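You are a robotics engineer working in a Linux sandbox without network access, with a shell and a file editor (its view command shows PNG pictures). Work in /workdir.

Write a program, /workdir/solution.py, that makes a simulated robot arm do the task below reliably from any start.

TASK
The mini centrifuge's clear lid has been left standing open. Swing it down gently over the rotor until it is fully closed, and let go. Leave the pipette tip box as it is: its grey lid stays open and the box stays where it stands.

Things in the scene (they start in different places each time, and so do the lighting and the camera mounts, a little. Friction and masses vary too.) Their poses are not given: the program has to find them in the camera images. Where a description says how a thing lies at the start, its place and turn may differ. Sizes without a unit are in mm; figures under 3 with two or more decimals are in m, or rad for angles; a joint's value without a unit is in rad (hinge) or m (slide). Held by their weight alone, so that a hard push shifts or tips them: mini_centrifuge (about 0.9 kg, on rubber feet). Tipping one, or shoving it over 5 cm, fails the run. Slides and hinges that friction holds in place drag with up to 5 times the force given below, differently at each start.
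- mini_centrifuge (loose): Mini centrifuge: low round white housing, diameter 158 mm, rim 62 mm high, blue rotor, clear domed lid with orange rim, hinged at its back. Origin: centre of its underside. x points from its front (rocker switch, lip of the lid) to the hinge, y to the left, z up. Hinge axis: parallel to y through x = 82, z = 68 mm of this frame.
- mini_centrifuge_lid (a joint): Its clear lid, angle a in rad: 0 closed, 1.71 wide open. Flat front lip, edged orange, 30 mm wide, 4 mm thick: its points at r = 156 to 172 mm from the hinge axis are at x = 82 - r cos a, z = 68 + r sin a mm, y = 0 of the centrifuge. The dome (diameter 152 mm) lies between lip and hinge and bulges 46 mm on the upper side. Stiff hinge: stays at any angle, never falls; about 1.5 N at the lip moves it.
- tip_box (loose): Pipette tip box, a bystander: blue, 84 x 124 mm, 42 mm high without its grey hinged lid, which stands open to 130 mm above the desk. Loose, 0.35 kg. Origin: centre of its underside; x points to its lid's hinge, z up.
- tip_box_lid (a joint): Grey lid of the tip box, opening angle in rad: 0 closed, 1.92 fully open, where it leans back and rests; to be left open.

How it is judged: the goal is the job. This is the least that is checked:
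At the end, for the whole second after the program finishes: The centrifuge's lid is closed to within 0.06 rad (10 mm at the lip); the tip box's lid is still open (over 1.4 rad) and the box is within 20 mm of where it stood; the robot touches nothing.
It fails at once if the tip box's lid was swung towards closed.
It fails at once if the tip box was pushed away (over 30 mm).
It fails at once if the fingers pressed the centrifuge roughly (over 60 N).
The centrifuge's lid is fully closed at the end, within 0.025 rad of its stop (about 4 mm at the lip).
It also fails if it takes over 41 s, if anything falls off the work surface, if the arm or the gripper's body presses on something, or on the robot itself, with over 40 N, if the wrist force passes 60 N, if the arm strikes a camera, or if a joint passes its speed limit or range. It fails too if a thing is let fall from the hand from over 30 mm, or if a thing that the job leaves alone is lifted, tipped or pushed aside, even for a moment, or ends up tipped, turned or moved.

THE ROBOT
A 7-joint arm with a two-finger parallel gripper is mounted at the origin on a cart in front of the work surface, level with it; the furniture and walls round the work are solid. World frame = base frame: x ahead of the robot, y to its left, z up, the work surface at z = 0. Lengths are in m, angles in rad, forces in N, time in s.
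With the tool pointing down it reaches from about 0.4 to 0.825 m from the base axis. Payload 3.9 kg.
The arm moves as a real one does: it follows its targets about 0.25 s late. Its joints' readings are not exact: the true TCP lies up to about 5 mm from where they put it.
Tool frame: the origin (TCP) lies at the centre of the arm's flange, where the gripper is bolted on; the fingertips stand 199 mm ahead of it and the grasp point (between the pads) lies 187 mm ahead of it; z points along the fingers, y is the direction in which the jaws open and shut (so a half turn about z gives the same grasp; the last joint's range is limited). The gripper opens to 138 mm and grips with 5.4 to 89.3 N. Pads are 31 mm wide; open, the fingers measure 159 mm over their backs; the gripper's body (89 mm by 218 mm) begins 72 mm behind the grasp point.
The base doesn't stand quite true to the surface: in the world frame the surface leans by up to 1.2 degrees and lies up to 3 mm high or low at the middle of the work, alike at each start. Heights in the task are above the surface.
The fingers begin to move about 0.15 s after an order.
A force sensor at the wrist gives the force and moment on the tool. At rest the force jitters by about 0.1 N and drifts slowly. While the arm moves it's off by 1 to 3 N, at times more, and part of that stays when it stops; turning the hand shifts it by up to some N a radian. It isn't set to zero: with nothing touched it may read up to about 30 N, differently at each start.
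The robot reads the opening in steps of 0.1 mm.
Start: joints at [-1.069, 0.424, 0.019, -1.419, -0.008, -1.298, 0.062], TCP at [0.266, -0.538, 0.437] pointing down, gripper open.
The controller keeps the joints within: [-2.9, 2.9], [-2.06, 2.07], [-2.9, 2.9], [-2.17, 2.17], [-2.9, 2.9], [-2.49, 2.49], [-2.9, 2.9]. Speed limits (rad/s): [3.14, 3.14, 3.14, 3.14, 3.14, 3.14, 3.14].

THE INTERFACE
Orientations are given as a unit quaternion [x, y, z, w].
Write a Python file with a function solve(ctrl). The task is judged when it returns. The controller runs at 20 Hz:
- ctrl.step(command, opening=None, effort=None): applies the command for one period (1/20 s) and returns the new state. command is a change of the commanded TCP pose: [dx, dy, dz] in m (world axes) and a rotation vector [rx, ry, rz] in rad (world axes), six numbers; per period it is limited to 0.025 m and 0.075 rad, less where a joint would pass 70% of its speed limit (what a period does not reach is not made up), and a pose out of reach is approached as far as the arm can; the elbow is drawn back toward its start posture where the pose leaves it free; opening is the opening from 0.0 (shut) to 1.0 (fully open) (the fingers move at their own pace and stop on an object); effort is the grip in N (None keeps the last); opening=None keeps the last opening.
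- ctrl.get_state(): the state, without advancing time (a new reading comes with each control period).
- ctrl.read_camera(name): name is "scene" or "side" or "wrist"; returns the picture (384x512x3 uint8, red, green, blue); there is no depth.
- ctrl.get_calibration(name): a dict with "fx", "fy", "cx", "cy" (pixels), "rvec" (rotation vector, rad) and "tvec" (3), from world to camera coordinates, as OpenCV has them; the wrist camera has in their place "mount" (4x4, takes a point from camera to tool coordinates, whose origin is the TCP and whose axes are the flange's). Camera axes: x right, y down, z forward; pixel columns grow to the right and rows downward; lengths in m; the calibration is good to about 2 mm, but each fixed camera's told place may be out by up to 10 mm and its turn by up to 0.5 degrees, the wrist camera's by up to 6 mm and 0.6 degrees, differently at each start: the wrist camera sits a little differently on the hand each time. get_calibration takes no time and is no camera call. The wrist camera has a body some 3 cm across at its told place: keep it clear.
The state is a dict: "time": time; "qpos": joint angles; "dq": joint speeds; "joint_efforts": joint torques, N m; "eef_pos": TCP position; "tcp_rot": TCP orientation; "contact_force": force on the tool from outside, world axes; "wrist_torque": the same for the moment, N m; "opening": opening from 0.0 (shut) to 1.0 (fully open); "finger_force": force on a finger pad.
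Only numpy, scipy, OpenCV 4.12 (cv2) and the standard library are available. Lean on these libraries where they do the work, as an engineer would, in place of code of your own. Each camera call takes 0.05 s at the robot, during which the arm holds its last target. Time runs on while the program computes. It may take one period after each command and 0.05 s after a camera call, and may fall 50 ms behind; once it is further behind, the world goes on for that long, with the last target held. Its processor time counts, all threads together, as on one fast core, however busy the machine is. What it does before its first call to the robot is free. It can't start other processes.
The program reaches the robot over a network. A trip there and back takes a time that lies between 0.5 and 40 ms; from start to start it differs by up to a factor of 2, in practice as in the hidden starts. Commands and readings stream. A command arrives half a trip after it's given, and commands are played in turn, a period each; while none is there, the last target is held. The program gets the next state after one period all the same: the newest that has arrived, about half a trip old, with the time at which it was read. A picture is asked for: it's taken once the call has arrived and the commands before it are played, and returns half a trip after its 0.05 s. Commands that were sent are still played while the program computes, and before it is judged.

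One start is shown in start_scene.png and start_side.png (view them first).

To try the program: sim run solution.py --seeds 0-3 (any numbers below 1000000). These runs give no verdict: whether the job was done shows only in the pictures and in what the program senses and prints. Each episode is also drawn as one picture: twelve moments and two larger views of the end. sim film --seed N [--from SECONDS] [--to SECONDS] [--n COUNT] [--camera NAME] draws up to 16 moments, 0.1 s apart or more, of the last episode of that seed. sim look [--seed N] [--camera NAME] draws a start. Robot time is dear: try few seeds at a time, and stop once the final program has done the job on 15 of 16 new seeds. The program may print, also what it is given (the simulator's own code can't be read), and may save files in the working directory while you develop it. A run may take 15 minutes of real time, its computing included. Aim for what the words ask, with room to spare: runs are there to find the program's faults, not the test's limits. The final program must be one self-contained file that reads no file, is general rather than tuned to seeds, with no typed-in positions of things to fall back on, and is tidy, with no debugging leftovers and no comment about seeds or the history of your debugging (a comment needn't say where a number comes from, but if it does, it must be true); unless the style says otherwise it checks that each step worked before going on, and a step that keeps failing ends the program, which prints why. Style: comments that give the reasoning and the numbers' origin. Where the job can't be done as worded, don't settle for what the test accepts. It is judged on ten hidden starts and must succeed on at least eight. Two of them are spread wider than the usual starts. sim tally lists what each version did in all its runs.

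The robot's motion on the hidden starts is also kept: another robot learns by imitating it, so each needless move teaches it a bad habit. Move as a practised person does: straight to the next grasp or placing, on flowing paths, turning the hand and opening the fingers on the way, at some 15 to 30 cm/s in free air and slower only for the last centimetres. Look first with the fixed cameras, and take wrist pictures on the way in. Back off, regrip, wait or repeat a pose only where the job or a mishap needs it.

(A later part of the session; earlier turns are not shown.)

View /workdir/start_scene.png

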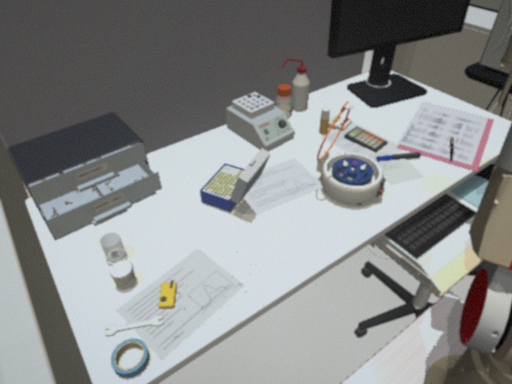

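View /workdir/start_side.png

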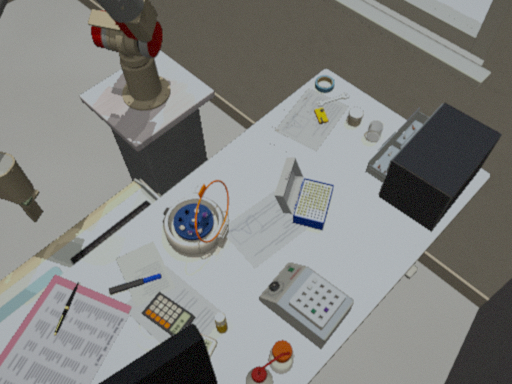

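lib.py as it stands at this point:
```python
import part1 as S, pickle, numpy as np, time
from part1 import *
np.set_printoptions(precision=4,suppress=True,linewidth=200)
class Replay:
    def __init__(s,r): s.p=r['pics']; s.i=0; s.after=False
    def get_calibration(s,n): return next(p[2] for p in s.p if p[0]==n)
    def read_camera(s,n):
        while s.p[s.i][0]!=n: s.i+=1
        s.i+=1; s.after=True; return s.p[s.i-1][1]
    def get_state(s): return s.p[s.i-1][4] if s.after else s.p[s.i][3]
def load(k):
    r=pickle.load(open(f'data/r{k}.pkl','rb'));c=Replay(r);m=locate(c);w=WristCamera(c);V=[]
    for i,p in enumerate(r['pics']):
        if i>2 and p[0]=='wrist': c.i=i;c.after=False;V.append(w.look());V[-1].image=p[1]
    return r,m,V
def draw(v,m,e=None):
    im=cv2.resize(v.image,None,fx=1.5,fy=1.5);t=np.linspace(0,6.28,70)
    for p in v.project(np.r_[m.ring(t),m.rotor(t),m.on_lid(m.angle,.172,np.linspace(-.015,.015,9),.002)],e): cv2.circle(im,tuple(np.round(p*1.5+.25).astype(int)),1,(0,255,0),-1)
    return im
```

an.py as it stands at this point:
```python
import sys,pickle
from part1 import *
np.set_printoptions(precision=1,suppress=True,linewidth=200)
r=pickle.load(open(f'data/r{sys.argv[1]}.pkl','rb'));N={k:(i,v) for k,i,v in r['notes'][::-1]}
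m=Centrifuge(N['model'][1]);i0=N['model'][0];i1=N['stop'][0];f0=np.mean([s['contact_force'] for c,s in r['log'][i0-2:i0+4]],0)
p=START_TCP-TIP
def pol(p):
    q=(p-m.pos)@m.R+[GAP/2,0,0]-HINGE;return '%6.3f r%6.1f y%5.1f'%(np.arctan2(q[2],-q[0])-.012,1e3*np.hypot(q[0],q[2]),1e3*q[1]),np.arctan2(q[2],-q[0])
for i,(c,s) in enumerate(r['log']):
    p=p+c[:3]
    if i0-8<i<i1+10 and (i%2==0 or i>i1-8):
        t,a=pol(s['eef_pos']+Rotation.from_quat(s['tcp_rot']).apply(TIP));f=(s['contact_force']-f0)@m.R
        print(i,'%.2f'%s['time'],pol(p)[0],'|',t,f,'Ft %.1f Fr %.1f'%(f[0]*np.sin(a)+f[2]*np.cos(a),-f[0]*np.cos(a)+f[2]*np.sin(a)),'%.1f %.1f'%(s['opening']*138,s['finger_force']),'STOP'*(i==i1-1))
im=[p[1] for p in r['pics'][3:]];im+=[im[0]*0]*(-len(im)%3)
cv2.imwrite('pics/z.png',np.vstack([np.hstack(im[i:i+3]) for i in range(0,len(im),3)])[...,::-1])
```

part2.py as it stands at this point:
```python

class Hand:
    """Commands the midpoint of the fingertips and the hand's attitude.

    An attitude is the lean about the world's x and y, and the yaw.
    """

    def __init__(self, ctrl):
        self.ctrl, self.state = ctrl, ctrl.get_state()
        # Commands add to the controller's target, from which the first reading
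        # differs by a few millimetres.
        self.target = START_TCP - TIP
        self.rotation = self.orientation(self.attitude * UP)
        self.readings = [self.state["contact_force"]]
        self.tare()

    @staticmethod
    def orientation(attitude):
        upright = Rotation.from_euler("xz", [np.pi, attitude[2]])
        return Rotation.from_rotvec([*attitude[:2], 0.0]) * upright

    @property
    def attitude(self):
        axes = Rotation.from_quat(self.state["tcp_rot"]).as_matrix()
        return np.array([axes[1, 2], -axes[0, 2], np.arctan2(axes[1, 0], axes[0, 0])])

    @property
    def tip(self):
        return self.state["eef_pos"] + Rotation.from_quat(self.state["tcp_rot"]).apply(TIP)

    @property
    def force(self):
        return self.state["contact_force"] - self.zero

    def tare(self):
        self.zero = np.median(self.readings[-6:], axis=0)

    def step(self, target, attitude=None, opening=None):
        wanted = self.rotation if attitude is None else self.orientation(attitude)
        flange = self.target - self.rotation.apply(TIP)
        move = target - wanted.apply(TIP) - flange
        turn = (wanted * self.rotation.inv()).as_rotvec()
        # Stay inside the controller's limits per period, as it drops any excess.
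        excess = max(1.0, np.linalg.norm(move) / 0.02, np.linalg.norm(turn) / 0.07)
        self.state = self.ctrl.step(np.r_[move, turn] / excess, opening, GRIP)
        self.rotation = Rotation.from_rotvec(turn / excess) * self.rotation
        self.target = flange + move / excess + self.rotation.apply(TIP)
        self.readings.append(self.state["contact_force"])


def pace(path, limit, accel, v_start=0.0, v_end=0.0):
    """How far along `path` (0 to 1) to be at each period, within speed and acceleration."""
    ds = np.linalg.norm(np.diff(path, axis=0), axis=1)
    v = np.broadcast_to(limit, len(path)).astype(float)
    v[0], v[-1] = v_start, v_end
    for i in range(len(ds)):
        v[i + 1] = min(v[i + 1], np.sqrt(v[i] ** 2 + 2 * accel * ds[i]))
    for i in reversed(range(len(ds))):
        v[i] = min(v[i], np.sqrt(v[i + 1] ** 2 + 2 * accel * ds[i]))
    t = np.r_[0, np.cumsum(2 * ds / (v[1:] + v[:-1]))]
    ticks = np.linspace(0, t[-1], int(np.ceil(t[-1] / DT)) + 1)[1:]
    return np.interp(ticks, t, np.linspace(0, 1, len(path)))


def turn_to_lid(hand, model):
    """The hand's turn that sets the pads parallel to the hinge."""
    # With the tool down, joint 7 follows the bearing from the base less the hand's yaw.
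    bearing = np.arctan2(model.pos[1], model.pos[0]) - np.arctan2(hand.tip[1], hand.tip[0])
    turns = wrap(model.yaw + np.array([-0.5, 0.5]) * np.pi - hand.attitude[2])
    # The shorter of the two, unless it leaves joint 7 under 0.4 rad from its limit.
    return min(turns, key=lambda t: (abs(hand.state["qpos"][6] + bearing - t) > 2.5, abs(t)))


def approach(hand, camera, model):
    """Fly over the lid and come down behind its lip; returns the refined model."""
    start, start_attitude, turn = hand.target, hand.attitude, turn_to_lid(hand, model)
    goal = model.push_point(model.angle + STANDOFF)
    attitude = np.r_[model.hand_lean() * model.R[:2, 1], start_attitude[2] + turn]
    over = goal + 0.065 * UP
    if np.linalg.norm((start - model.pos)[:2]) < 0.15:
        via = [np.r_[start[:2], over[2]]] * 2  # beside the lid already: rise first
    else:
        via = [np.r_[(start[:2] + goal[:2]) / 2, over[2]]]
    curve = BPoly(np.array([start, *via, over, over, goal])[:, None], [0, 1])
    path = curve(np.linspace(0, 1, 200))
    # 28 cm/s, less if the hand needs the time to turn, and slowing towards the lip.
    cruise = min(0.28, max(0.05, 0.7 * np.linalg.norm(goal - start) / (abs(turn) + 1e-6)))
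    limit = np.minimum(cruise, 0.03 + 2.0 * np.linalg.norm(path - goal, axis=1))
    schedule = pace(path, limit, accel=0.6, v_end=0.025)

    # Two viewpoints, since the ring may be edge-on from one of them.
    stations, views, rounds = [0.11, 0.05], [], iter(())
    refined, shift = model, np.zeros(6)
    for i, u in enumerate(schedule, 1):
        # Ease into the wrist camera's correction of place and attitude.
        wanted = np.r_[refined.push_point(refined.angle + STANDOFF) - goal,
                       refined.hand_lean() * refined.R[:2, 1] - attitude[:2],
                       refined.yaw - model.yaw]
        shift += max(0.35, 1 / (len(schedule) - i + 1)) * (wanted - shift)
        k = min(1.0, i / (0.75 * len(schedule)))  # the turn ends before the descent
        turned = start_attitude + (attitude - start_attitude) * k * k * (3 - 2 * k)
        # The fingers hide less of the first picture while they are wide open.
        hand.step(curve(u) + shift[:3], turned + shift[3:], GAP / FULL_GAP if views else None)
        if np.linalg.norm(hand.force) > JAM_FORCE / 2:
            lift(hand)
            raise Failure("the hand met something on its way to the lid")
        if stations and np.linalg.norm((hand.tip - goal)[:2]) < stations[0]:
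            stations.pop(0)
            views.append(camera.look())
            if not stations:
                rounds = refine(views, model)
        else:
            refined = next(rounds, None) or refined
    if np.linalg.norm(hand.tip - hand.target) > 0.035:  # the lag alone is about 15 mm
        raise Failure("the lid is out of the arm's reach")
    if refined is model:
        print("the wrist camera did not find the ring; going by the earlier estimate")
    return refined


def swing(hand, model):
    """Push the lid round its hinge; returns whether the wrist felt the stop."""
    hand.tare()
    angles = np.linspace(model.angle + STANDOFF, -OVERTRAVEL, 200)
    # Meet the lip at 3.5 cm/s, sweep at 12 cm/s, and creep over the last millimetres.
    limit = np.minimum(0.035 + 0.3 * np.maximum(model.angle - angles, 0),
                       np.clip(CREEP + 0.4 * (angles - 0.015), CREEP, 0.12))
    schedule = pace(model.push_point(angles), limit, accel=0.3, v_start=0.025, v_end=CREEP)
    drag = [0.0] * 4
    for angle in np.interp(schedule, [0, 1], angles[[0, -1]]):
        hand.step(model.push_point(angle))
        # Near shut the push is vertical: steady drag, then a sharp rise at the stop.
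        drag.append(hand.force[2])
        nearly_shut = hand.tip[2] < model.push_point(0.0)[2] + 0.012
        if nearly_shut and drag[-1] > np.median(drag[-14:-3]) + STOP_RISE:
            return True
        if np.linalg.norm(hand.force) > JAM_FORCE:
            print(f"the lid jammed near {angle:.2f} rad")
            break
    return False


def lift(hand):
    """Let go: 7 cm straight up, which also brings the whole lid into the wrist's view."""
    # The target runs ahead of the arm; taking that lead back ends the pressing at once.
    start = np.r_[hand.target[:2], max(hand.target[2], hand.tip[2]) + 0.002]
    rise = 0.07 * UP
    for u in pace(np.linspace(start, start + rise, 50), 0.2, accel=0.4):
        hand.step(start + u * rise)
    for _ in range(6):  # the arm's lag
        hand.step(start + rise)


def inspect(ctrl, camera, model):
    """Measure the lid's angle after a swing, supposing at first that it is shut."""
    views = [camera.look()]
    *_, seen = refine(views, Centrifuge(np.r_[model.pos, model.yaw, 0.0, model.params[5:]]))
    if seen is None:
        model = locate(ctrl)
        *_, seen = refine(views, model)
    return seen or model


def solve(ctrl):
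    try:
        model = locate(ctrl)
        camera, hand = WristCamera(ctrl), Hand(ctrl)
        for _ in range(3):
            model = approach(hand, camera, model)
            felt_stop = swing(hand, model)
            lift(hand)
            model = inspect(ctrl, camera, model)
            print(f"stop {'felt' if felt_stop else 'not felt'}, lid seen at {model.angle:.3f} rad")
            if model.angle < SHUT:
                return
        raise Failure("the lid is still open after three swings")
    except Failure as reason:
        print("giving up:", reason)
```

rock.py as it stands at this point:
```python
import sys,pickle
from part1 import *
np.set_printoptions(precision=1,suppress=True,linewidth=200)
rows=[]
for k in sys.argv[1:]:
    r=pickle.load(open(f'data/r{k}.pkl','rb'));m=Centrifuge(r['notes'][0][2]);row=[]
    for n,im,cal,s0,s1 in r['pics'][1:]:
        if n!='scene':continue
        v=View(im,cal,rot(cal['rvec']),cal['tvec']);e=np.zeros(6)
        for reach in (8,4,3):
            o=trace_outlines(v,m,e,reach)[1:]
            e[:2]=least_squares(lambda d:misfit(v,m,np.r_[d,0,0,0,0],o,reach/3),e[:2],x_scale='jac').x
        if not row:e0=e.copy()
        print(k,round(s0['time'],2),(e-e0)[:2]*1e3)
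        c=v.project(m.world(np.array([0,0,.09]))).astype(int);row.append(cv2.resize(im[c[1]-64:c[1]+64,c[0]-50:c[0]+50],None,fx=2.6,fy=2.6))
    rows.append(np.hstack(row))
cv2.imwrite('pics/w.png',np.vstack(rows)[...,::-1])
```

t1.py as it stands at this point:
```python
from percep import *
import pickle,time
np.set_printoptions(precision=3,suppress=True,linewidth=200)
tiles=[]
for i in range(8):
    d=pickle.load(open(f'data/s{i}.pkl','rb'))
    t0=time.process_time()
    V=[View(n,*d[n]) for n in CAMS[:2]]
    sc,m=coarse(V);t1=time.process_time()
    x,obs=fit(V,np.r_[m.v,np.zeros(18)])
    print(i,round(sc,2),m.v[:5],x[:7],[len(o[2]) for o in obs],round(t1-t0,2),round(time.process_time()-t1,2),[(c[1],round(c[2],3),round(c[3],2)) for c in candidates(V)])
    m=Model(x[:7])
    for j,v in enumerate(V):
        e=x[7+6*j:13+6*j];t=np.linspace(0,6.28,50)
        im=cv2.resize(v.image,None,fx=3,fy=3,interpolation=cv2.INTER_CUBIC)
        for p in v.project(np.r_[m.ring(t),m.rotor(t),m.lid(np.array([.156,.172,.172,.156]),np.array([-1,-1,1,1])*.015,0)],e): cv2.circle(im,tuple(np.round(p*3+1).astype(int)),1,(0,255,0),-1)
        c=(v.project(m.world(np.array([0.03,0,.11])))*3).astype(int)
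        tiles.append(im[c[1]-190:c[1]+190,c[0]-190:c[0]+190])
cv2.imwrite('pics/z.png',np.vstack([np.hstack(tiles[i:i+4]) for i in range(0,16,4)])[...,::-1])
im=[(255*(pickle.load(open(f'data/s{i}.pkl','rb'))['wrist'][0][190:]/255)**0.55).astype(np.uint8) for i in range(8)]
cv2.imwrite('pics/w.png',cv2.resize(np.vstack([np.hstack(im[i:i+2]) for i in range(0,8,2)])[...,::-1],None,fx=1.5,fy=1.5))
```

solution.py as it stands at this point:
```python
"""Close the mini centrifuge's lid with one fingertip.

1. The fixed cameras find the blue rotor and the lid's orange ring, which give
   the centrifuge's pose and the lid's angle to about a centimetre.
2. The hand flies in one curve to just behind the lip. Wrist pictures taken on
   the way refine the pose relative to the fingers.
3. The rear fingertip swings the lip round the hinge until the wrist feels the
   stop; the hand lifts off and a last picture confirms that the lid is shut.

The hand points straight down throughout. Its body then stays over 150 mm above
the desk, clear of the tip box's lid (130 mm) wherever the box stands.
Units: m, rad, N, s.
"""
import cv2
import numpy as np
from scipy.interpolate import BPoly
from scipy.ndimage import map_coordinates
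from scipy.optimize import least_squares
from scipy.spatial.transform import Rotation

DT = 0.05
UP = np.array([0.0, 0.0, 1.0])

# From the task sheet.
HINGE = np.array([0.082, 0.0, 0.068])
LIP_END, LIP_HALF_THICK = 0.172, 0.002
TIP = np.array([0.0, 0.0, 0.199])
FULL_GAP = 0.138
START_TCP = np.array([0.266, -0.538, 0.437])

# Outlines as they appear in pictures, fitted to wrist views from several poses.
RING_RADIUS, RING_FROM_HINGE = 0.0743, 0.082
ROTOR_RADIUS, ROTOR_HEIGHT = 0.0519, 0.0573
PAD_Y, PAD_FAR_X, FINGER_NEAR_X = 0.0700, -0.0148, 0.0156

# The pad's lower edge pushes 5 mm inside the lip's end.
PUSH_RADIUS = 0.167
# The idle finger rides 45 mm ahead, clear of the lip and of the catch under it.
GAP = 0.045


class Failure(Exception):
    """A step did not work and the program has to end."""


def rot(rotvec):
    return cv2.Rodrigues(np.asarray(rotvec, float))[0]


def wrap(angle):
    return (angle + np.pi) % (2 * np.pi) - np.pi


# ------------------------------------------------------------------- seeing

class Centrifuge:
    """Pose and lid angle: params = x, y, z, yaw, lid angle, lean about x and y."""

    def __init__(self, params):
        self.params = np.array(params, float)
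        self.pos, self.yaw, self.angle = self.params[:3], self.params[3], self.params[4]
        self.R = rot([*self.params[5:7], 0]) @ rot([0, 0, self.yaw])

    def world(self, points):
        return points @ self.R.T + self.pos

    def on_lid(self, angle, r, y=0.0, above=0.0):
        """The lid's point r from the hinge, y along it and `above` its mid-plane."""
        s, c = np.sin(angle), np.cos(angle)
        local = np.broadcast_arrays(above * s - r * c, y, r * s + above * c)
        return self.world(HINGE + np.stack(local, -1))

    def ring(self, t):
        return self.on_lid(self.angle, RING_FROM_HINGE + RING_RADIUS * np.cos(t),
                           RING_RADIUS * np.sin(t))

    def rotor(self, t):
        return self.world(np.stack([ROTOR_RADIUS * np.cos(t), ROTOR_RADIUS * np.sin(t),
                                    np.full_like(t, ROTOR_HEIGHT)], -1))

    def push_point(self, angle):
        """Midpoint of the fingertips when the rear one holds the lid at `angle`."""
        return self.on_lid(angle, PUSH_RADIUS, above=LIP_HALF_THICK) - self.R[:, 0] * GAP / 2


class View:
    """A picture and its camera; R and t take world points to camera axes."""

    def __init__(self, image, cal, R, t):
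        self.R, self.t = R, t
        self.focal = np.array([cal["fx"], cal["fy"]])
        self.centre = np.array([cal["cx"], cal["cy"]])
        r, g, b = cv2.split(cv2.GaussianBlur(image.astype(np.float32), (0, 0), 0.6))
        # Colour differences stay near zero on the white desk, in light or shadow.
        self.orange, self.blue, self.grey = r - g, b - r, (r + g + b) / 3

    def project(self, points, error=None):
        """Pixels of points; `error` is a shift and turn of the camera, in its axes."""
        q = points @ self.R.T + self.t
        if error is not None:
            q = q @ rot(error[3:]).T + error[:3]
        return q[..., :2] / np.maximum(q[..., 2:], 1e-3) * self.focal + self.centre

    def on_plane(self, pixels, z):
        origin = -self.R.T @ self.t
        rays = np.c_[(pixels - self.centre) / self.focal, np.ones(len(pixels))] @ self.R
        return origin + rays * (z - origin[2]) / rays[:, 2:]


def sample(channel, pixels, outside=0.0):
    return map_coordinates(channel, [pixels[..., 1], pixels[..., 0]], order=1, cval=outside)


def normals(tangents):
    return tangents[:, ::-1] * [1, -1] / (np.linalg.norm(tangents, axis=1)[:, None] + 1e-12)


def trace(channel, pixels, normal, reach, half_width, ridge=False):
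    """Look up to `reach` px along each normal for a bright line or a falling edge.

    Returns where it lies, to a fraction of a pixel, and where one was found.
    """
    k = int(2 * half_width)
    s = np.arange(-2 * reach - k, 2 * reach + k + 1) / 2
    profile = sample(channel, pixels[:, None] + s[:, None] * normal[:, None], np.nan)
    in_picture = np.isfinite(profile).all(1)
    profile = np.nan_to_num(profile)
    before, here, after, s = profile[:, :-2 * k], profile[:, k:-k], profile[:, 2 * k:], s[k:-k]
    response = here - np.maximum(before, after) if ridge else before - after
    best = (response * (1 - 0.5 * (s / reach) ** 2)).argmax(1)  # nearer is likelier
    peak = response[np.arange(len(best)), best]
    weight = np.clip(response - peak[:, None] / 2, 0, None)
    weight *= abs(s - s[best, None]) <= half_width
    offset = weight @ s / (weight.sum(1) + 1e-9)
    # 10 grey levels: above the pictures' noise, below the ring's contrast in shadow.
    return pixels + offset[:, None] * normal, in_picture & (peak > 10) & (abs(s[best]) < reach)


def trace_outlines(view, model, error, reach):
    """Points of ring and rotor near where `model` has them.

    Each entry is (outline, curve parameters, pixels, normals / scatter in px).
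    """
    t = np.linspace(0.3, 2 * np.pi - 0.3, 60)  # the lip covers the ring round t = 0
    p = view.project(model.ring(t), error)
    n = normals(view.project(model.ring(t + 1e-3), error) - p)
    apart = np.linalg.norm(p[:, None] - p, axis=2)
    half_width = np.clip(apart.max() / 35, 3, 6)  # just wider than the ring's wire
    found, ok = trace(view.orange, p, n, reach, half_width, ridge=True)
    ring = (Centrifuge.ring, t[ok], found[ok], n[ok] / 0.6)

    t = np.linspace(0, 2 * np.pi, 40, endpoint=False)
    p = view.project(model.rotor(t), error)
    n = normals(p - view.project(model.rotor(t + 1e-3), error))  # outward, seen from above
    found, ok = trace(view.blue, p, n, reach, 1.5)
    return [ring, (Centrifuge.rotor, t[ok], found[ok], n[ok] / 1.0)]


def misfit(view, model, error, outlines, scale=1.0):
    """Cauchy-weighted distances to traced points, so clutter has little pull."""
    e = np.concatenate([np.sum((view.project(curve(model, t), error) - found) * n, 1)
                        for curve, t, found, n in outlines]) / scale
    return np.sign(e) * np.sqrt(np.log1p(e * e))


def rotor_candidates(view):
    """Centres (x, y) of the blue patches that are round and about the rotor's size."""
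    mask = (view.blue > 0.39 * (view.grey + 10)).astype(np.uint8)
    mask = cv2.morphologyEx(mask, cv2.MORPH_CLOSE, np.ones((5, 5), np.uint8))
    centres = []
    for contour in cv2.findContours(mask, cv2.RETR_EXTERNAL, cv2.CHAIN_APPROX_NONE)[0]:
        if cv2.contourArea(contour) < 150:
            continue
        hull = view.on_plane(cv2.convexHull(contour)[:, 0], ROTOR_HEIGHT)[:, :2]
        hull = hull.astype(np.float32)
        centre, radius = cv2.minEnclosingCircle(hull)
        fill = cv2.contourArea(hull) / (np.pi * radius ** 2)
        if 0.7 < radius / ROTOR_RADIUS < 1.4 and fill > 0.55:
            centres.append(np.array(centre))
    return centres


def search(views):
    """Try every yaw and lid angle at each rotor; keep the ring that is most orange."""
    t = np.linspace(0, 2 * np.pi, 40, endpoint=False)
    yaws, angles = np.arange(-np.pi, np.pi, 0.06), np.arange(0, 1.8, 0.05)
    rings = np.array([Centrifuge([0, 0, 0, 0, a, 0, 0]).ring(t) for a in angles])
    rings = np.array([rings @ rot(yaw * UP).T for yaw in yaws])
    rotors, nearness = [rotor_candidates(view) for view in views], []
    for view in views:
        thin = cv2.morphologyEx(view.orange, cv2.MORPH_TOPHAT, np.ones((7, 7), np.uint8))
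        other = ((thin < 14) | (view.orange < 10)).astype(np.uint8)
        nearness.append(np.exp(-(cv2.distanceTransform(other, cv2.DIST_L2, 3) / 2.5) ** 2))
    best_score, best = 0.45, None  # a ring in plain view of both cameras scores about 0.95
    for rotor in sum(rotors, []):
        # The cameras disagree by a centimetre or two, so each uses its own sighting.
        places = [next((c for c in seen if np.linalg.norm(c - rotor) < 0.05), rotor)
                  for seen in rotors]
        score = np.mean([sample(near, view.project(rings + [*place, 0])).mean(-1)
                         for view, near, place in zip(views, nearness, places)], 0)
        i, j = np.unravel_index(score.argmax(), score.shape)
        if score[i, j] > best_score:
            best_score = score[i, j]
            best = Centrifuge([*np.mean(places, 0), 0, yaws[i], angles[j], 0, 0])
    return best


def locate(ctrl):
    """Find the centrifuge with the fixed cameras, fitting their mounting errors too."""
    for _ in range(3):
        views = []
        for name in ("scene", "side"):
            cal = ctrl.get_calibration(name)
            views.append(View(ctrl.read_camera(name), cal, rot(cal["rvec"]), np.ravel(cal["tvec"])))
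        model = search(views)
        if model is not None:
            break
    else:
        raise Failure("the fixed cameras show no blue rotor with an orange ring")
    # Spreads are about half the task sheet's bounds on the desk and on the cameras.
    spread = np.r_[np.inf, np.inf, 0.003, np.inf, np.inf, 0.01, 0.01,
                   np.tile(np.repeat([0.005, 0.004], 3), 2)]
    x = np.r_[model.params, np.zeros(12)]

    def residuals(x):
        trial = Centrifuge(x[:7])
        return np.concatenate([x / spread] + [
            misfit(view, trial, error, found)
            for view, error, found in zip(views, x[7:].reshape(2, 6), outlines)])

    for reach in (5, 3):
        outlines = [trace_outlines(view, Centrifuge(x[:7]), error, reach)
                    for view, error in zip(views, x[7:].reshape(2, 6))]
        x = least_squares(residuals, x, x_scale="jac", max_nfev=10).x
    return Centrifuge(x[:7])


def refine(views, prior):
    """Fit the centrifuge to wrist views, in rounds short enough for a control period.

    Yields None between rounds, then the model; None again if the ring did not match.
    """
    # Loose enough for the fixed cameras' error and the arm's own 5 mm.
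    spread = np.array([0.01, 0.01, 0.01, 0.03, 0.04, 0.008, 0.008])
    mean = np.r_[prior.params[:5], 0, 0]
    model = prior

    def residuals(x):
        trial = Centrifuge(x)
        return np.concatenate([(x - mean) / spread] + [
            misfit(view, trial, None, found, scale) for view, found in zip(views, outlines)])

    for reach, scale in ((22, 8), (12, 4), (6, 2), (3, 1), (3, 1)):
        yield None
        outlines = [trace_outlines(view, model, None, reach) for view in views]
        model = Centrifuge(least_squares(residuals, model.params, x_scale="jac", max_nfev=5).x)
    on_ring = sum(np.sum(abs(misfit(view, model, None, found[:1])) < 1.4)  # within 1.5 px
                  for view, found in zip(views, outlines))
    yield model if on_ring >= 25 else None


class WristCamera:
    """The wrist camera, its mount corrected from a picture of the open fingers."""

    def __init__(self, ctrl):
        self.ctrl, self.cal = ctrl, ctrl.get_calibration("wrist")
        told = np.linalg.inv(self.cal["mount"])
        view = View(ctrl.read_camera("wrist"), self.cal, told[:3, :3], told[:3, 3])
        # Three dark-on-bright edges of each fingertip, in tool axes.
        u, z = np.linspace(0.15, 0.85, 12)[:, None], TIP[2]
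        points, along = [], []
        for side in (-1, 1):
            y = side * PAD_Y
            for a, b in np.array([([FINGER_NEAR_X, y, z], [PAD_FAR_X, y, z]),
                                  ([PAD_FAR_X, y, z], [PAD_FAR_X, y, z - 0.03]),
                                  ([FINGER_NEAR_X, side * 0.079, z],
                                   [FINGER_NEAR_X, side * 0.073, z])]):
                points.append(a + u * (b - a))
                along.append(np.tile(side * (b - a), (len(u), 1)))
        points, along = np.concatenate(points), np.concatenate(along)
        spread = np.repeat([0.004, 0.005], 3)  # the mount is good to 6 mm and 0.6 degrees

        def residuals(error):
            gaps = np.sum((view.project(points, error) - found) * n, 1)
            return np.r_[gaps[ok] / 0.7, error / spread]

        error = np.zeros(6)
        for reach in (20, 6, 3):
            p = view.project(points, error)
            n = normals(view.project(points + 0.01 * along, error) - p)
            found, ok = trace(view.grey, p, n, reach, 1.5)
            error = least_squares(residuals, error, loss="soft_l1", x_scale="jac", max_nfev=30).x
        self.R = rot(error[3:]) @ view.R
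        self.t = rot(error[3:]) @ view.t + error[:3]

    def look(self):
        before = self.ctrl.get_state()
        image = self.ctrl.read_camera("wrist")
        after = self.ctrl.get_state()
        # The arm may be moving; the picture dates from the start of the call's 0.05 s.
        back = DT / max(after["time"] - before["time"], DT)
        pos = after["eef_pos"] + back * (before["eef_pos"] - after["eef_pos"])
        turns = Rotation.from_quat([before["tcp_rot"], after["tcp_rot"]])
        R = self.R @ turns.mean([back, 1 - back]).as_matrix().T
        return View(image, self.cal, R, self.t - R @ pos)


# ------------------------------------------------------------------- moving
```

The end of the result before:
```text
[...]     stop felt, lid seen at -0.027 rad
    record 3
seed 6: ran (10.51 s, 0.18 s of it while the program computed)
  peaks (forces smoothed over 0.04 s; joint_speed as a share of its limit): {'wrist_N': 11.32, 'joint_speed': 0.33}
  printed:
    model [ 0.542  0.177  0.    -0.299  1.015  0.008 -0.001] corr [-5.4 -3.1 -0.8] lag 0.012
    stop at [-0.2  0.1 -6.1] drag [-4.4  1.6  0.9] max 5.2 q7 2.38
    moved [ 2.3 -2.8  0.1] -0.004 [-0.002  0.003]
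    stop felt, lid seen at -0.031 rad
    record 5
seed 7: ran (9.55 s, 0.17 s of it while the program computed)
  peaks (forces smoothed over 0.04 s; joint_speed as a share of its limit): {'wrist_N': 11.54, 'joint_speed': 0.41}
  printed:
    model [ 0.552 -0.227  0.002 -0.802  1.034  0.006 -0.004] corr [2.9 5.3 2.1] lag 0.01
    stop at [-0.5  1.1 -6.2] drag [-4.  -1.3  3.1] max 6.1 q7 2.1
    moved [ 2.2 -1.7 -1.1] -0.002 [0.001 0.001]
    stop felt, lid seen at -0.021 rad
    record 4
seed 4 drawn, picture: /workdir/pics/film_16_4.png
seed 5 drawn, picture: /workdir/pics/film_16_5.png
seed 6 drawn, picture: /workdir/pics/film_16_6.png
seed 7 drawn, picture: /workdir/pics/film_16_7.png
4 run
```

```bash
cd /workdir; cat > t5.py <<'E'
from lib import *
E=[]
for k in (0,1,3,4,5,6):
    r,m,V=load(k);*_,f=refine(V[-1:],Centrifuge(np.r_[m.params[:4],0,0,0]));E.append((V[-1],f,trace_outlines(V[-1],f,None,3)))
def res(y):
    S.ROTOR_RADIUS,S.ROTOR_HEIGHT,S.RING_FROM_HINGE=y[:3]
    return np.concatenate([misfit(v,Centrifuge(np.r_[p[:3],f.yaw,0,p[3:]]),None,o) for (v,f,o),p in zip(E,y[3:].reshape(-1,5))]+[[(y[2]-.082)*W]])
for W in (0,1e6):
    s=least_squares(res,np.r_[.0519,.0573,.082,np.ravel([np.r_[f.pos,0,0] for v,f,o in E])],x_scale='jac');print(s.cost,s.x[:3]*1e3,'\n',s.x[3:].reshape(-1,5));res(s.x)
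    for k in range(7):
        r,m,V=load(k);*_,f=refine(V[-1:],Centrifuge(np.r_[m.params[:4],0,0,0]));t=time.process_time();*_,g=refine(V[:2],m);print(k,f.params,g.params,round(time.process_time()-t,3))
E
python3 t5.py; python3 an.py 5 | awk 'NR%2||NR>40'
```

```text
45.683274378474444 [51.845  60.9972 80.8782] 
 [[ 0.4775 -0.1589  0.0002  0.0051  0.0011]
 [ 0.4787 -0.1587  0.0001  0.0051  0.0002]
 [ 0.5165 -0.2825  0.0001 -0.007  -0.0079]
 [ 0.5522 -0.2295 -0.0004  0.0021 -0.0062]
 [ 0.5434  0.174  -0.0025  0.0037 -0.0056]
 [ 0.5977  0.1048 -0.002   0.0048 -0.005 ]]
0 [ 0.4776 -0.1592  0.0002  0.2093  0.0048  0.0017 -0.002 ] [ 0.4783 -0.1602  0.0011  0.2132  1.4457 -0.0057 -0.0056] 0.081
1 [ 0.4788 -0.1589  0.0001  0.2094  0.0051  0.0022 -0.0022] [ 0.4782 -0.1594  0.0002  0.2132  1.4451 -0.0046 -0.003 ] 0.082
2 [ 0.5971  0.1042 -0.0007 -0.1832  0.017   0.0015 -0.0011] [ 0.5963  0.1033  0.0014 -0.1961  1.4184 -0.0007 -0.0002] 0.088
3 [ 0.516  -0.2822  0.0003 -0.5273 -0.0045 -0.0018 -0.0019] [ 0.5168 -0.2814  0.0009 -0.5321  1.093  -0.0085 -0.0016] 0.087
4 [ 0.5514 -0.2296 -0.     -0.8112  0.0007  0.0003 -0.0023] [ 0.5515 -0.2282  0.0009 -0.8096  1.0397 -0.008  -0.0005] 0.085
5 [ 0.5431  0.174  -0.001  -0.3035 -0.0025  0.0012 -0.0013] [ 0.5418  0.1759 -0.0004 -0.3073  1.0229 -0.007  -0.005 ] 0.084
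6 [ 0.5969  0.1044 -0.0007 -0.1833  0.0001  0.0014 -0.0011] [ 0.5964  0.1031  0.0014 -0.1941  1.418  -0.0027 -0.0006] 0.084
59.172132945343236 [52.0839 59.4338 82.    ] 
 [[ 0.4778 -0.159   0.0009  0.0005  0.0066]
 [ 0.479  -0.1587  0.0006  0.002   0.0072]
 [ 0.5162 -0.2824  0.0012 -0.0008  0.0037]
 [ 0.5524 -0.2297  0.0001  0.008  -0.001 ]
 [ 0.5434  0.1737 -0.0016 -0.0006  0.0018]
 [ 0.5976  0.105  -0.0012  0.0106  0.0072]]
0 [ 0.4782 -0.1591  0.0003  0.2086  0.0041 -0.      0.0007] [ 0.478  -0.1594  0.0008  0.2135  1.4435 -0.0001 -0.0023] 0.079
1 [ 0.4793 -0.1589  0.0003  0.2086  0.0037  0.0001  0.0011] [ 0.478  -0.1587 -0.0001  0.2129  1.4434 -0.0006 -0.0001] 0.083
2 [ 0.5975  0.1042 -0.0005 -0.1826  0.0237  0.0013  0.0015] [ 0.5964  0.1039  0.0013 -0.1958  1.4178 -0.0007  0.0003] 0.081
3 [ 0.5164 -0.2825  0.0005 -0.5293  0.0032 -0.0007  0.0004] [ 0.5171 -0.2811  0.0011 -0.5296  1.0911 -0.0022 -0.0018] 0.08
4 [ 0.5519 -0.2301  0.0001 -0.8112  0.0026  0.0019 -0.0006] [ 0.5518 -0.228   0.0012 -0.8059  1.037  -0.0008 -0.002 ] 0.082
5 [ 0.5436  0.1738 -0.0008 -0.304  -0.0031 -0.0003  0.0017] [ 0.5421  0.1765 -0.0004 -0.3034  1.0192  0.0007 -0.0026] 0.089
6 [ 0.5973  0.1043 -0.0005 -0.1834  0.0082  0.0016  0.0014] [ 0.5966  0.1036  0.0015 -0.1922  1.4114 -0.0014  0.    ] 0.081
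70 3.98  1.126 r 169.9 y  0.8 |  1.185 r 184.5 y -0.7 [-0.5  0.2 -0.9] Ft -0.7 Fr -0.6 45.1 0.0 
74 4.18  1.096 r 162.3 y  0.2 |  1.159 r 173.8 y  1.5 [ 0.2  0.4 -0.2] Ft 0.1 Fr -0.2 45.0 0.0 
78 4.38  1.065 r 159.5 y -0.0 |  1.109 r 165.2 y -0.6 [-0.5 -0.1  0. ] Ft -0.4 Fr 0.2 45.0 0.0 
82 4.58  1.021 r 159.5 y  0.0 |  1.077 r 160.4 y -0.9 [-0.  -0.8  0.7] Ft 0.3 Fr 0.6 45.0 0.0 
86 4.78  0.971 r 159.5 y -0.0 |  1.033 r 157.3 y -1.9 [ 0.1 -0.5  0.5] Ft 0.3 Fr 0.3 45.0 0.0 
90 4.98  0.897 r 159.5 y  0.0 |  0.988 r 156.3 y -1.9 [ 0.8 -1.2  0.6] Ft 1.0 Fr 0.0 45.0 0.4 
94 5.18  0.790 r 159.5 y  0.0 |  0.923 r 157.1 y -1.4 [ 0.9 -1.2 -0.2] Ft 0.6 Fr -0.6 45.0 0.4 
98 5.38  0.645 r 159.5 y -0.0 |  0.814 r 158.4 y -0.1 [ 1.6 -0.8  0.3] Ft 1.4 Fr -0.9 45.0 0.4 
102 5.58  0.496 r 160.5 y -0.0 |  0.673 r 159.5 y  0.3 [ 1.  -1.3  1.9] Ft 2.1 Fr 0.4 45.0 0.4 
106 5.78  0.348 r 161.2 y  0.0 |  0.533 r 161.0 y  0.8 [-1.1 -1.3  1.2] Ft 0.4 Fr 1.5 45.0 0.3 
110 5.98  0.219 r 161.6 y  0.0 |  0.393 r 162.0 y  1.7 [-0.6 -0.2  1.1] Ft 0.8 Fr 1.0 45.0 0.4 
114 6.18  0.142 r 161.7 y  0.0 |  0.252 r 163.6 y  4.2 [-0.7 -0.7  0.5] Ft 0.3 Fr 0.8 45.0 0.3 
118 6.38  0.096 r 161.8 y  0.0 |  0.163 r 163.8 y  3.8 [-0.7  0.2  0.8] Ft 0.6 Fr 0.9 45.0 0.2 
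122 6.58  0.069 r 161.8 y  0.0 |  0.109 r 163.7 y  3.4 [-2.1  1.7  0.5] Ft 0.2 Fr 2.1 45.0 1.0 
126 6.78  0.053 r 161.8 y  0.0 |  0.077 r 163.4 y  2.0 [-3.7  3.1  1.2] Ft 0.8 Fr 3.8 45.0 1.6 
130 6.98  0.041 r 161.9 y -0.0 |  0.058 r 162.4 y  0.5 [-3.7  2.3  0.9] Ft 0.6 Fr 3.8 45.0 1.8 
134 7.18  0.029 r 161.9 y  0.0 |  0.045 r 162.1 y  0.1 [-4.1  1.8  0.9] Ft 0.7 Fr 4.2 45.0 1.9 
138 7.38  0.016 r 161.9 y  0.0 |  0.032 r 162.0 y  0.1 [-4.4  1.6  1.1] Ft 0.9 Fr 4.4 45.0 2.0 
142 7.58  0.004 r 161.9 y  0.0 |  0.020 r 162.0 y  0.1 [-4.5  1.   0.9] Ft 0.7 Fr 4.5 45.0 2.1 
144 7.68 -0.002 r 161.9 y  0.0 |  0.014 r 161.9 y  0.0 [-4.4  1.6  0.8] Ft 0.7 Fr 4.4 45.0 2.1 
146 7.78 -0.008 r 161.9 y  0.0 |  0.007 r 161.9 y  0.0 [-4.8  1.4  0.8] Ft 0.7 Fr 4.8 45.0 2.2 
147 7.83 -0.011 r 161.9 y  0.0 |  0.004 r 161.9 y  0.0 [-4.6  1.4  0.7] Ft 0.6 Fr 4.6 45.0 2.2 
148 7.88 -0.014 r 161.9 y  0.0 |  0.003 r 161.9 y  0.1 [-5.6  1.1  4. ] Ft 3.9 Fr 5.6 45.0 3.2 
149 7.93 -0.018 r 161.9 y -0.0 |  0.002 r 161.9 y  0.1 [-6.2  0.7  6.3] Ft 6.2 Fr 6.3 45.0 4.1 STOP
150 7.98  0.019 r 162.0 y  0.0 |  0.001 r 161.9 y  0.1 [-6.9  0.4  8.5] Ft 8.4 Fr 7.0 45.0 4.9 
151 8.03  0.026 r 162.0 y  0.1 | -0.000 r 161.8 y  0.2 [-7.1  0.3  9.9] Ft 9.8 Fr 7.2 45.0 5.4 
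152 8.08  0.041 r 162.1 y  0.1 |  0.000 r 161.9 y  0.1 [-6.6  0.5  8.6] Ft 8.5 Fr 6.7 45.0 4.7 
153 8.13  0.062 r 162.3 y  0.1 |  0.000 r 161.9 y  0.1 [-6.3  0.8  8.4] Ft 8.3 Fr 6.5 45.0 4.6 
154 8.18  0.089 r 162.7 y  0.1 |  0.001 r 162.0 y -0.0 [-4.5  2.1  6.7] Ft 6.6 Fr 4.6 45.0 3.4 
155 8.23  0.121 r 163.3 y  0.2 |  0.001 r 162.1 y -0.1 [-3.1  2.8  4.6] Ft 4.5 Fr 3.2 45.0 2.5 
156 8.28  0.159 r 164.3 y  0.2 |  0.005 r 162.2 y -0.5 [-0.9  2.9 -2. ] Ft -2.0 Fr 0.9 45.0 0.1 
157 8.33  0.202 r 165.7 y  0.3 |  0.021 r 162.4 y -3.4 [-0.1 -0.7 -0.6] Ft -0.6 Fr 0.1 45.0 0.0 
158 8.38  0.249 r 167.6 y  0.3 |  0.049 r 162.7 y -6.0 [-1.1 -1.4 -0.4] Ft -0.4 Fr 1.1 45.0 0.0 
159 8.43  0.290 r 169.6 y  0.4 |  0.084 r 162.0 y -7.0 [-0.4  0.  -0.5] Ft -0.6 Fr 0.3 45.0 0.0
```

```bash
cd /workdir; python3 - <<'E'
def rep(s,a,b):
    assert s.count(a)==1,a
    return s.replace(a,b)
s=open('part1.py').read()
s=rep(s,"RING_RADIUS, ROTOR_RADIUS, ROTOR_HEIGHT = 0.0743, 0.0519, 0.0573\n","RING_RADIUS, RING_FROM_HINGE = 0.0743, 0.0809\nROTOR_RADIUS, ROTOR_HEIGHT = 0.05185, 0.0610\n# The fingertip's visible edges, slightly inside the pads' nominal 31 mm width.\n")
s=rep(s,"RING_FROM_HINGE = HINGE[0]  # shut, the ring is centred on the housing\n","")
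s=rep(s,"SHUT = 0.02  # lid angle taken as shut; the task allows 0.025","SHUT = 0.02  # the task allows 0.025 rad, and the wrist picture is good to about 0.005")
s=rep(s,"""The hand points straight down throughout. Its body then stays over 150 mm above
the desk, clear of the tip box's lid (130 mm) wherever the box stands.""","""The hand points down throughout, leaning a little only if its reach demands it.
Its body then stays about 150 mm above the desk, clear of the tip box's lid
(130 mm), so the box need not be located.""")
open('part1.py','w').write(s)
s=open('part2.py').read()
s=rep(s,"JAM_FORCE / 2","JAM_FORCE")
s=rep(s,"            if model.angle < SHUT:","            # Without the wrist's word for it, the picture must leave less doubt.\n            if model.angle < (SHUT if felt_stop else SHUT / 2):")
s=rep(s,"brings the whole lid into","brings the lid into")
s=rep(s,"the lag alone is about 15 mm","the lag alone is about 12 mm")
s=rep(s,"the wrist camera did not find the ring;","no fit from the wrist camera;")
open('part2.py','w').write(s)
E
cat part1.py part2.py > solution.py
(cat solution.py hooks.py dev.py; echo NEAREST_TCP=0.47) > run.py; sim run run.py --seeds 3
(cat solution.py hooks.py dev.py; cat <<'E'
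_t=turn_to_lid; cnt=[0]
def turn_to_lid(h,m):
    return wrap(_t(h,m)+np.pi) if cnt[0]==0 else _t(h,m)
_s2=swing
def swing(h,m):
    global OVERTRAVEL
    OVERTRAVEL=(-0.4,-0.02,0.14)[cnt[0]]; cnt[0]+=1
    return _s2(h,m)
E
) > run.py; sim run run.py --seeds 0 | tee o.txt; cp $(grep -o '/workdir/pics/.*png' o.txt) pics/f.png
```

View /workdir/pics/f.png

```text
seed 3: ran (10.26 s, 0.3 s of it while the program computed)
  peaks (forces smoothed over 0.04 s; joint_speed as a share of its limit): {'wrist_N': 13.62, 'joint_speed': 0.25}
  printed:
    model [ 0.478 -0.159  0.     0.214  1.443 -0.004 -0.003] corr [-0.7  0.1 -1.2] lag 0.012
    stop at [-2.4  0.1 -5. ] drag [-1.6 -0.8  5.5] max 6.7 q7 1.13
    moved [-1.4 -4.4 -0.4] 1.258 [ 0.002 -0.   ]
    stop felt, lid seen at 0.017 rad
    record 7
seed 3 drawn, picture: /workdir/pics/film_17_3.png
1 run
seed 0: ran (17.01 s, 0.36 s of it while the program computed)
  peaks (forces smoothed over 0.04 s; joint_speed as a share of its limit): {'wrist_N': 5.35, 'joint_speed': 0.2}
  printed:
    model [ 0.533  0.056 -0.001 -0.452  1.019 -0.003 -0.005] corr [ 3.7  3.1 -2.4] lag 0.012
    stop at [22.5  1.4 72.5] drag [ 2.2 -1.4  2. ] max 4.5 q7 -0.81
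    moved [-1.   1.1  0.5] 0.002 [-0.003 -0.002]
    stop not felt, lid seen at 0.462 rad
    model [ 0.533  0.058 -0.    -0.447  0.463 -0.003 -0.003] corr [ 0.2 -0.1 -0.2] lag 0.01
    stop at [0.8 0.5 7.9] drag [-0.9  0.1  2.3] max 3.7 q7 -0.84
    moved [ 0.4 -0.2 -0.2] 0.003 [-0.005 -0.003]
    stop not felt, lid seen at 0.067 rad
    model [ 0.534  0.057 -0.001 -0.443  0.071 -0.008 -0.006] corr [ 0.  -0.1 -0.2] lag 0.011
    stop at [-0.1  0.5 -2.6] drag [-1.  -0.1  1.8] max 2.9 q7 -0.87
    moved [-0.2  0.   0.4] -0.001 [-0.005 -0.003]
    stop felt, lid seen at 0.006 rad
    record 8
seed 0 drawn, picture: /workdir/pics/film_18_0.png
1 run
```

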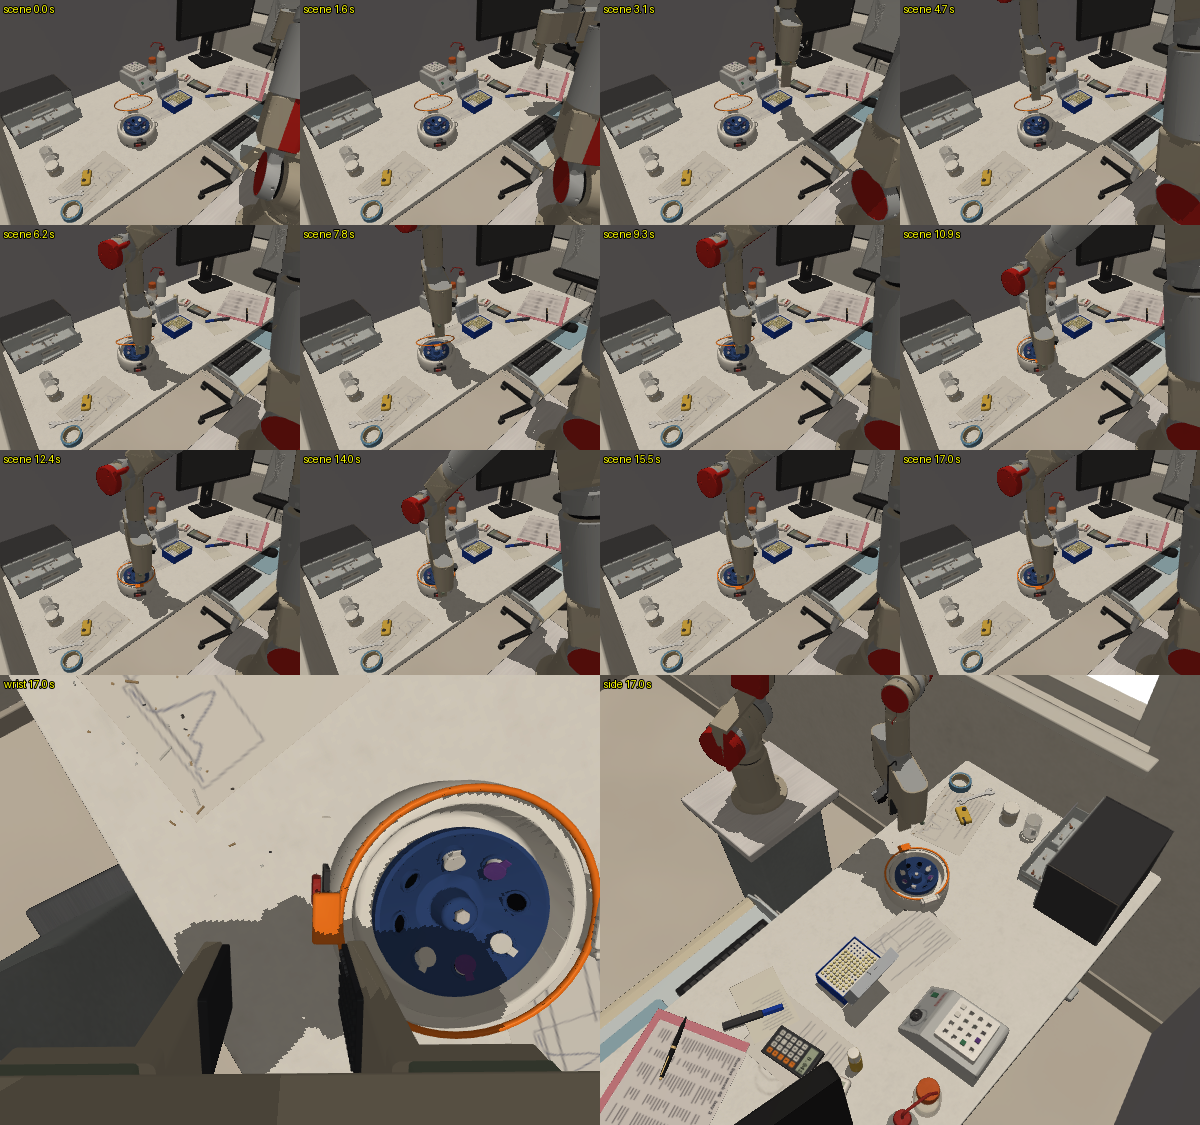

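```bash
cd /workdir; python3 - <<'E'
s=open('part2.py').read()
a=s.index("    rise = 0.07 * UP"); b=s.index("def solve")
s=s[:a]+'''    rise = 0.07 * UP
    # A leaning hand comes upright under its flange, mostly once clear of the dome.
    attitude, inward = hand.attitude, -hand.rotation.apply(TIP) * (1 - UP)
    schedule = pace(np.linspace(start, start + rise, 50), 0.2, accel=0.4)
    for u in np.r_[schedule, np.ones(6)]:  # six more periods cover the arm's lag
        hand.step(start + u * rise + u * u * inward, attitude * (1 - u * u * (1 - UP)))


def inspect(ctrl, camera, model):
    """Measure the lid's angle after a swing, supposing at first that it is shut."""
    views = [camera.look()]
    *_, seen = refine(views, model.with_angle(0.0))
    if seen is None:
        found = locate(ctrl)
        # A ring lying nearly flat does not tell where its hinge is: keep the known pose.
        model = found if found.angle > 0.3 else model.with_angle(abs(found.angle))
        *_, seen = refine(views, model)
    return seen or model


'''+s[b:]
a=s.index("        self.rotation = self.orientation(self.attitude"); b=s.index("        self.readings = [")
s=s[:a]+'''        yaw = Rotation.from_quat(self.state["tcp_rot"]).as_euler("xyz")[2]
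        self.rotation = self.orientation(yaw * UP)
'''+s[b:]
s=s.replace('axes = Rotation.from_quat(self.state["tcp_rot"]).as_matrix()','axes = self.rotation.as_matrix()')
open('part2.py','w').write(s)
E
cat part1.py part2.py > solution.py
(cat solution.py hooks.py dev.py; echo NEAREST_TCP=0.47) > run.py; sim run run.py --seeds 3
cat solution.py hooks.py dev.py > run.py; sim run run.py --seeds 1-2
```

```text
seed 3: stopped at 8.61 s: the program stopped with an error, or used up its computing time (8.61 s, 0.13 s of it while the program computed)
  peaks (forces smoothed over 0.04 s; joint_speed as a share of its limit): {'wrist_N': 13.75, 'joint_speed': 0.25}
  printed:
    Traceback (most recent call last):
      File "/workdir/run.py", line 564, in solve
        try: _solve(W())
             ~~~~~~^^^^^
      File "/workdir/run.py", line 527, in solve
        model = inspect(ctrl, camera, model)
      File "/workdir/run.py", line 551, in inspect
        m=_inspect(ctrl,camera,model); print('moved',((m.pos-model.pos)@m.R*1e3).round(1),round(m.yaw-model.yaw,3),m.params[5:].round(3)); return m
      File "/workdir/run.py", line 510, in inspect
        *_, seen = refine(views, model.with_angle(0.0))
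                                 ^^^^^^^^^^^^^^^^
    AttributeError: 'Centrifuge' object has no attribute 'with_angle'
    model [ 0.478 -0.159 -0.001  0.209  1.441  0.     0.001] corr [-0.5 -0.9 -2.1] lag 0.012
    stop at [-2.5  0.6 -4.6] drag [-1.6 -0.8  5.8] max 7.0 q7 1.13
    record 9
seed 3 drawn, picture: /workdir/pics/film_19_3.png
1 run
seed 1: stopped at 7.91 s: the program stopped with an error, or used up its computing time (7.91 s, 0.13 s of it while the program computed)
  peaks (forces smoothed over 0.04 s; joint_speed as a share of its limit): {'wrist_N': 9.1, 'joint_speed': 0.13}
  printed:
    Traceback (most recent call last):
      File "/workdir/run.py", line 564, in solve
        try: _solve(W())
             ~~~~~~^^^^^
      File "/workdir/run.py", line 527, in solve
        model = inspect(ctrl, camera, model)
      File "/workdir/run.py", line 551, in inspect
        m=_inspect(ctrl,camera,model); print('moved',((m.pos-model.pos)@m.R*1e3).round(1),round(m.yaw-model.yaw,3),m.params[5:].round(3)); return m
      File "/workdir/run.py", line 510, in inspect
        *_, seen = refine(views, model.with_angle(0.0))
                                 ^^^^^^^^^^^^^^^^
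    AttributeError: 'Centrifuge' object has no attribute 'with_angle'
    model [ 0.614 -0.189  0.001  0.671  1.102  0.002 -0.005] corr [3.8 0.1 0.7] lag 0.011
    stop at [-0.8 -0.1 -2.1] drag [-3.7 -1.6  1.4] max 5.0 q7 0.52
    record 10
seed 2: stopped at 8.97 s: the program stopped with an error, or used up its computing time (8.97 s, 0.14 s of it while the program computed)
  peaks (forces smoothed over 0.04 s; joint_speed as a share of its limit): {'wrist_N': 12.85, 'joint_speed': 0.29}
  printed:
    Traceback (most recent call last):
      File "/workdir/run.py", line 564, in solve
        try: _solve(W())
             ~~~~~~^^^^^
      File "/workdir/run.py", line 527, in solve
        model = inspect(ctrl, camera, model)
      File "/workdir/run.py", line 551, in inspect
        m=_inspect(ctrl,camera,model); print('moved',((m.pos-model.pos)@m.R*1e3).round(1),round(m.yaw-model.yaw,3),m.params[5:].round(3)); return m
      File "/workdir/run.py", line 510, in inspect
        *_, seen = refine(views, model.with_angle(0.0))
                                 ^^^^^^^^^^^^^^^^
    AttributeError: 'Centrifuge' object has no attribute 'with_angle'
    model [ 0.536  0.166 -0.    -0.1    1.216 -0.006 -0.003] corr [ 2.5 -0.7  0. ] lag 0.012
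    stop at [-0.6  1.9 -1.6] drag [-2.4 -0.3  2.5] max 4.8 q7 2.13
    record 11
seed 1 drawn, picture: /workdir/pics/film_21_1.png
seed 2 drawn, picture: /workdir/pics/film_21_2.png
2 run
```

```bash
cd /workdir; python3 - <<'E'
s=open('part1.py').read()
s=s.replace('''    def world(self, points):''','''    def with_angle(self, angle):
        return Centrifuge(np.r_[self.params[:4], angle, self.params[5:]])

    def world(self, points):''')
open('part1.py','w').write(s)
E
cat part1.py part2.py > solution.py
cat > t6.py <<'E'
import solution as S,pickle,numpy as np
np.set_printoptions(precision=4,suppress=True,linewidth=200)
class R:
    def __init__(s,k): s.r=pickle.load(open(f'data/r{k}.pkl','rb'));s.p=list(s.r['pics']);s.l=list(s.r['log']);s.s=s.p[0][3]
    def get_state(s): return s.s
    def get_calibration(s,n): return next(p[2] for p in s.r['pics'] if p[0]==n)
    def read_camera(s,n): p=s.p.pop(0);assert p[0]==n;s.s=p[4];return p[1]
    def step(s,c,*a):
        assert np.isfinite(c).all()
        if s.l: s.s=s.l.pop(0)[1]
        return s.s
for k in (3,4,5,6): S.solve(R(k))
class C:
    def __init__(s,d,g): s.d=d;s.g=g
    def read_camera(s,n): return np.clip(s.d[n][0]*np.array(s.g),0,255).astype(np.uint8)
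    def get_calibration(s,n): return s.d[n][1]
D=[pickle.load(open(f'data/s{i}.pkl','rb')) for i in range(8)]
def f(c):
    m=S.locate(c);w=S.WristCamera(c);return np.array([m.push_point(m.angle),w.R@S.TIP+w.t])
B=[f(C(d,1.)) for d in D]
for g in (.45,1.4,(1.15,1,.8),(.85,1,1.2)):
    o=[]
    for d,b in zip(D,B):
        try:o.append(np.linalg.norm(f(C(d,g))-b,axis=1)*1e3)
        except S.Failure:o.append([np.nan]*2)
    print(g,np.array(o).T.round(1).tolist())
E
python3 t6.py
```

```text
stop felt, lid seen at -0.004 rad
stop felt, lid seen at 0.001 rad
stop felt, lid seen at -0.001 rad
stop felt, lid seen at 0.000 rad
0.45 [[2.2, 0.9, 1.3, 2.6, 0.8, 1.4, 0.6, 2.7], [0.0, 0.0, 0.0, 0.0, 0.0, 0.0, 0.0, 0.0]]
1.4 [[1.0, 2.0, 0.7, 0.4, 0.2, 0.4, 0.6, 0.9], [0.0, 0.1, 0.0, 0.2, 0.0, 0.1, 0.0, 0.0]]
(1.15, 1, 0.8) [[1.0, 1.0, 0.7, 1.1, nan, 2.6, 0.8, 2.4], [0.0, 0.0, 0.0, 0.0, nan, 0.0, 0.0, 0.0]]
(0.85, 1, 1.2) [[1.4, 3.3, 0.6, 1.4, 0.2, 1.7, 1.1, 2.0], [0.0, 0.0, 0.0, 0.0, 0.0, 0.0, 0.0, 0.0]]
```

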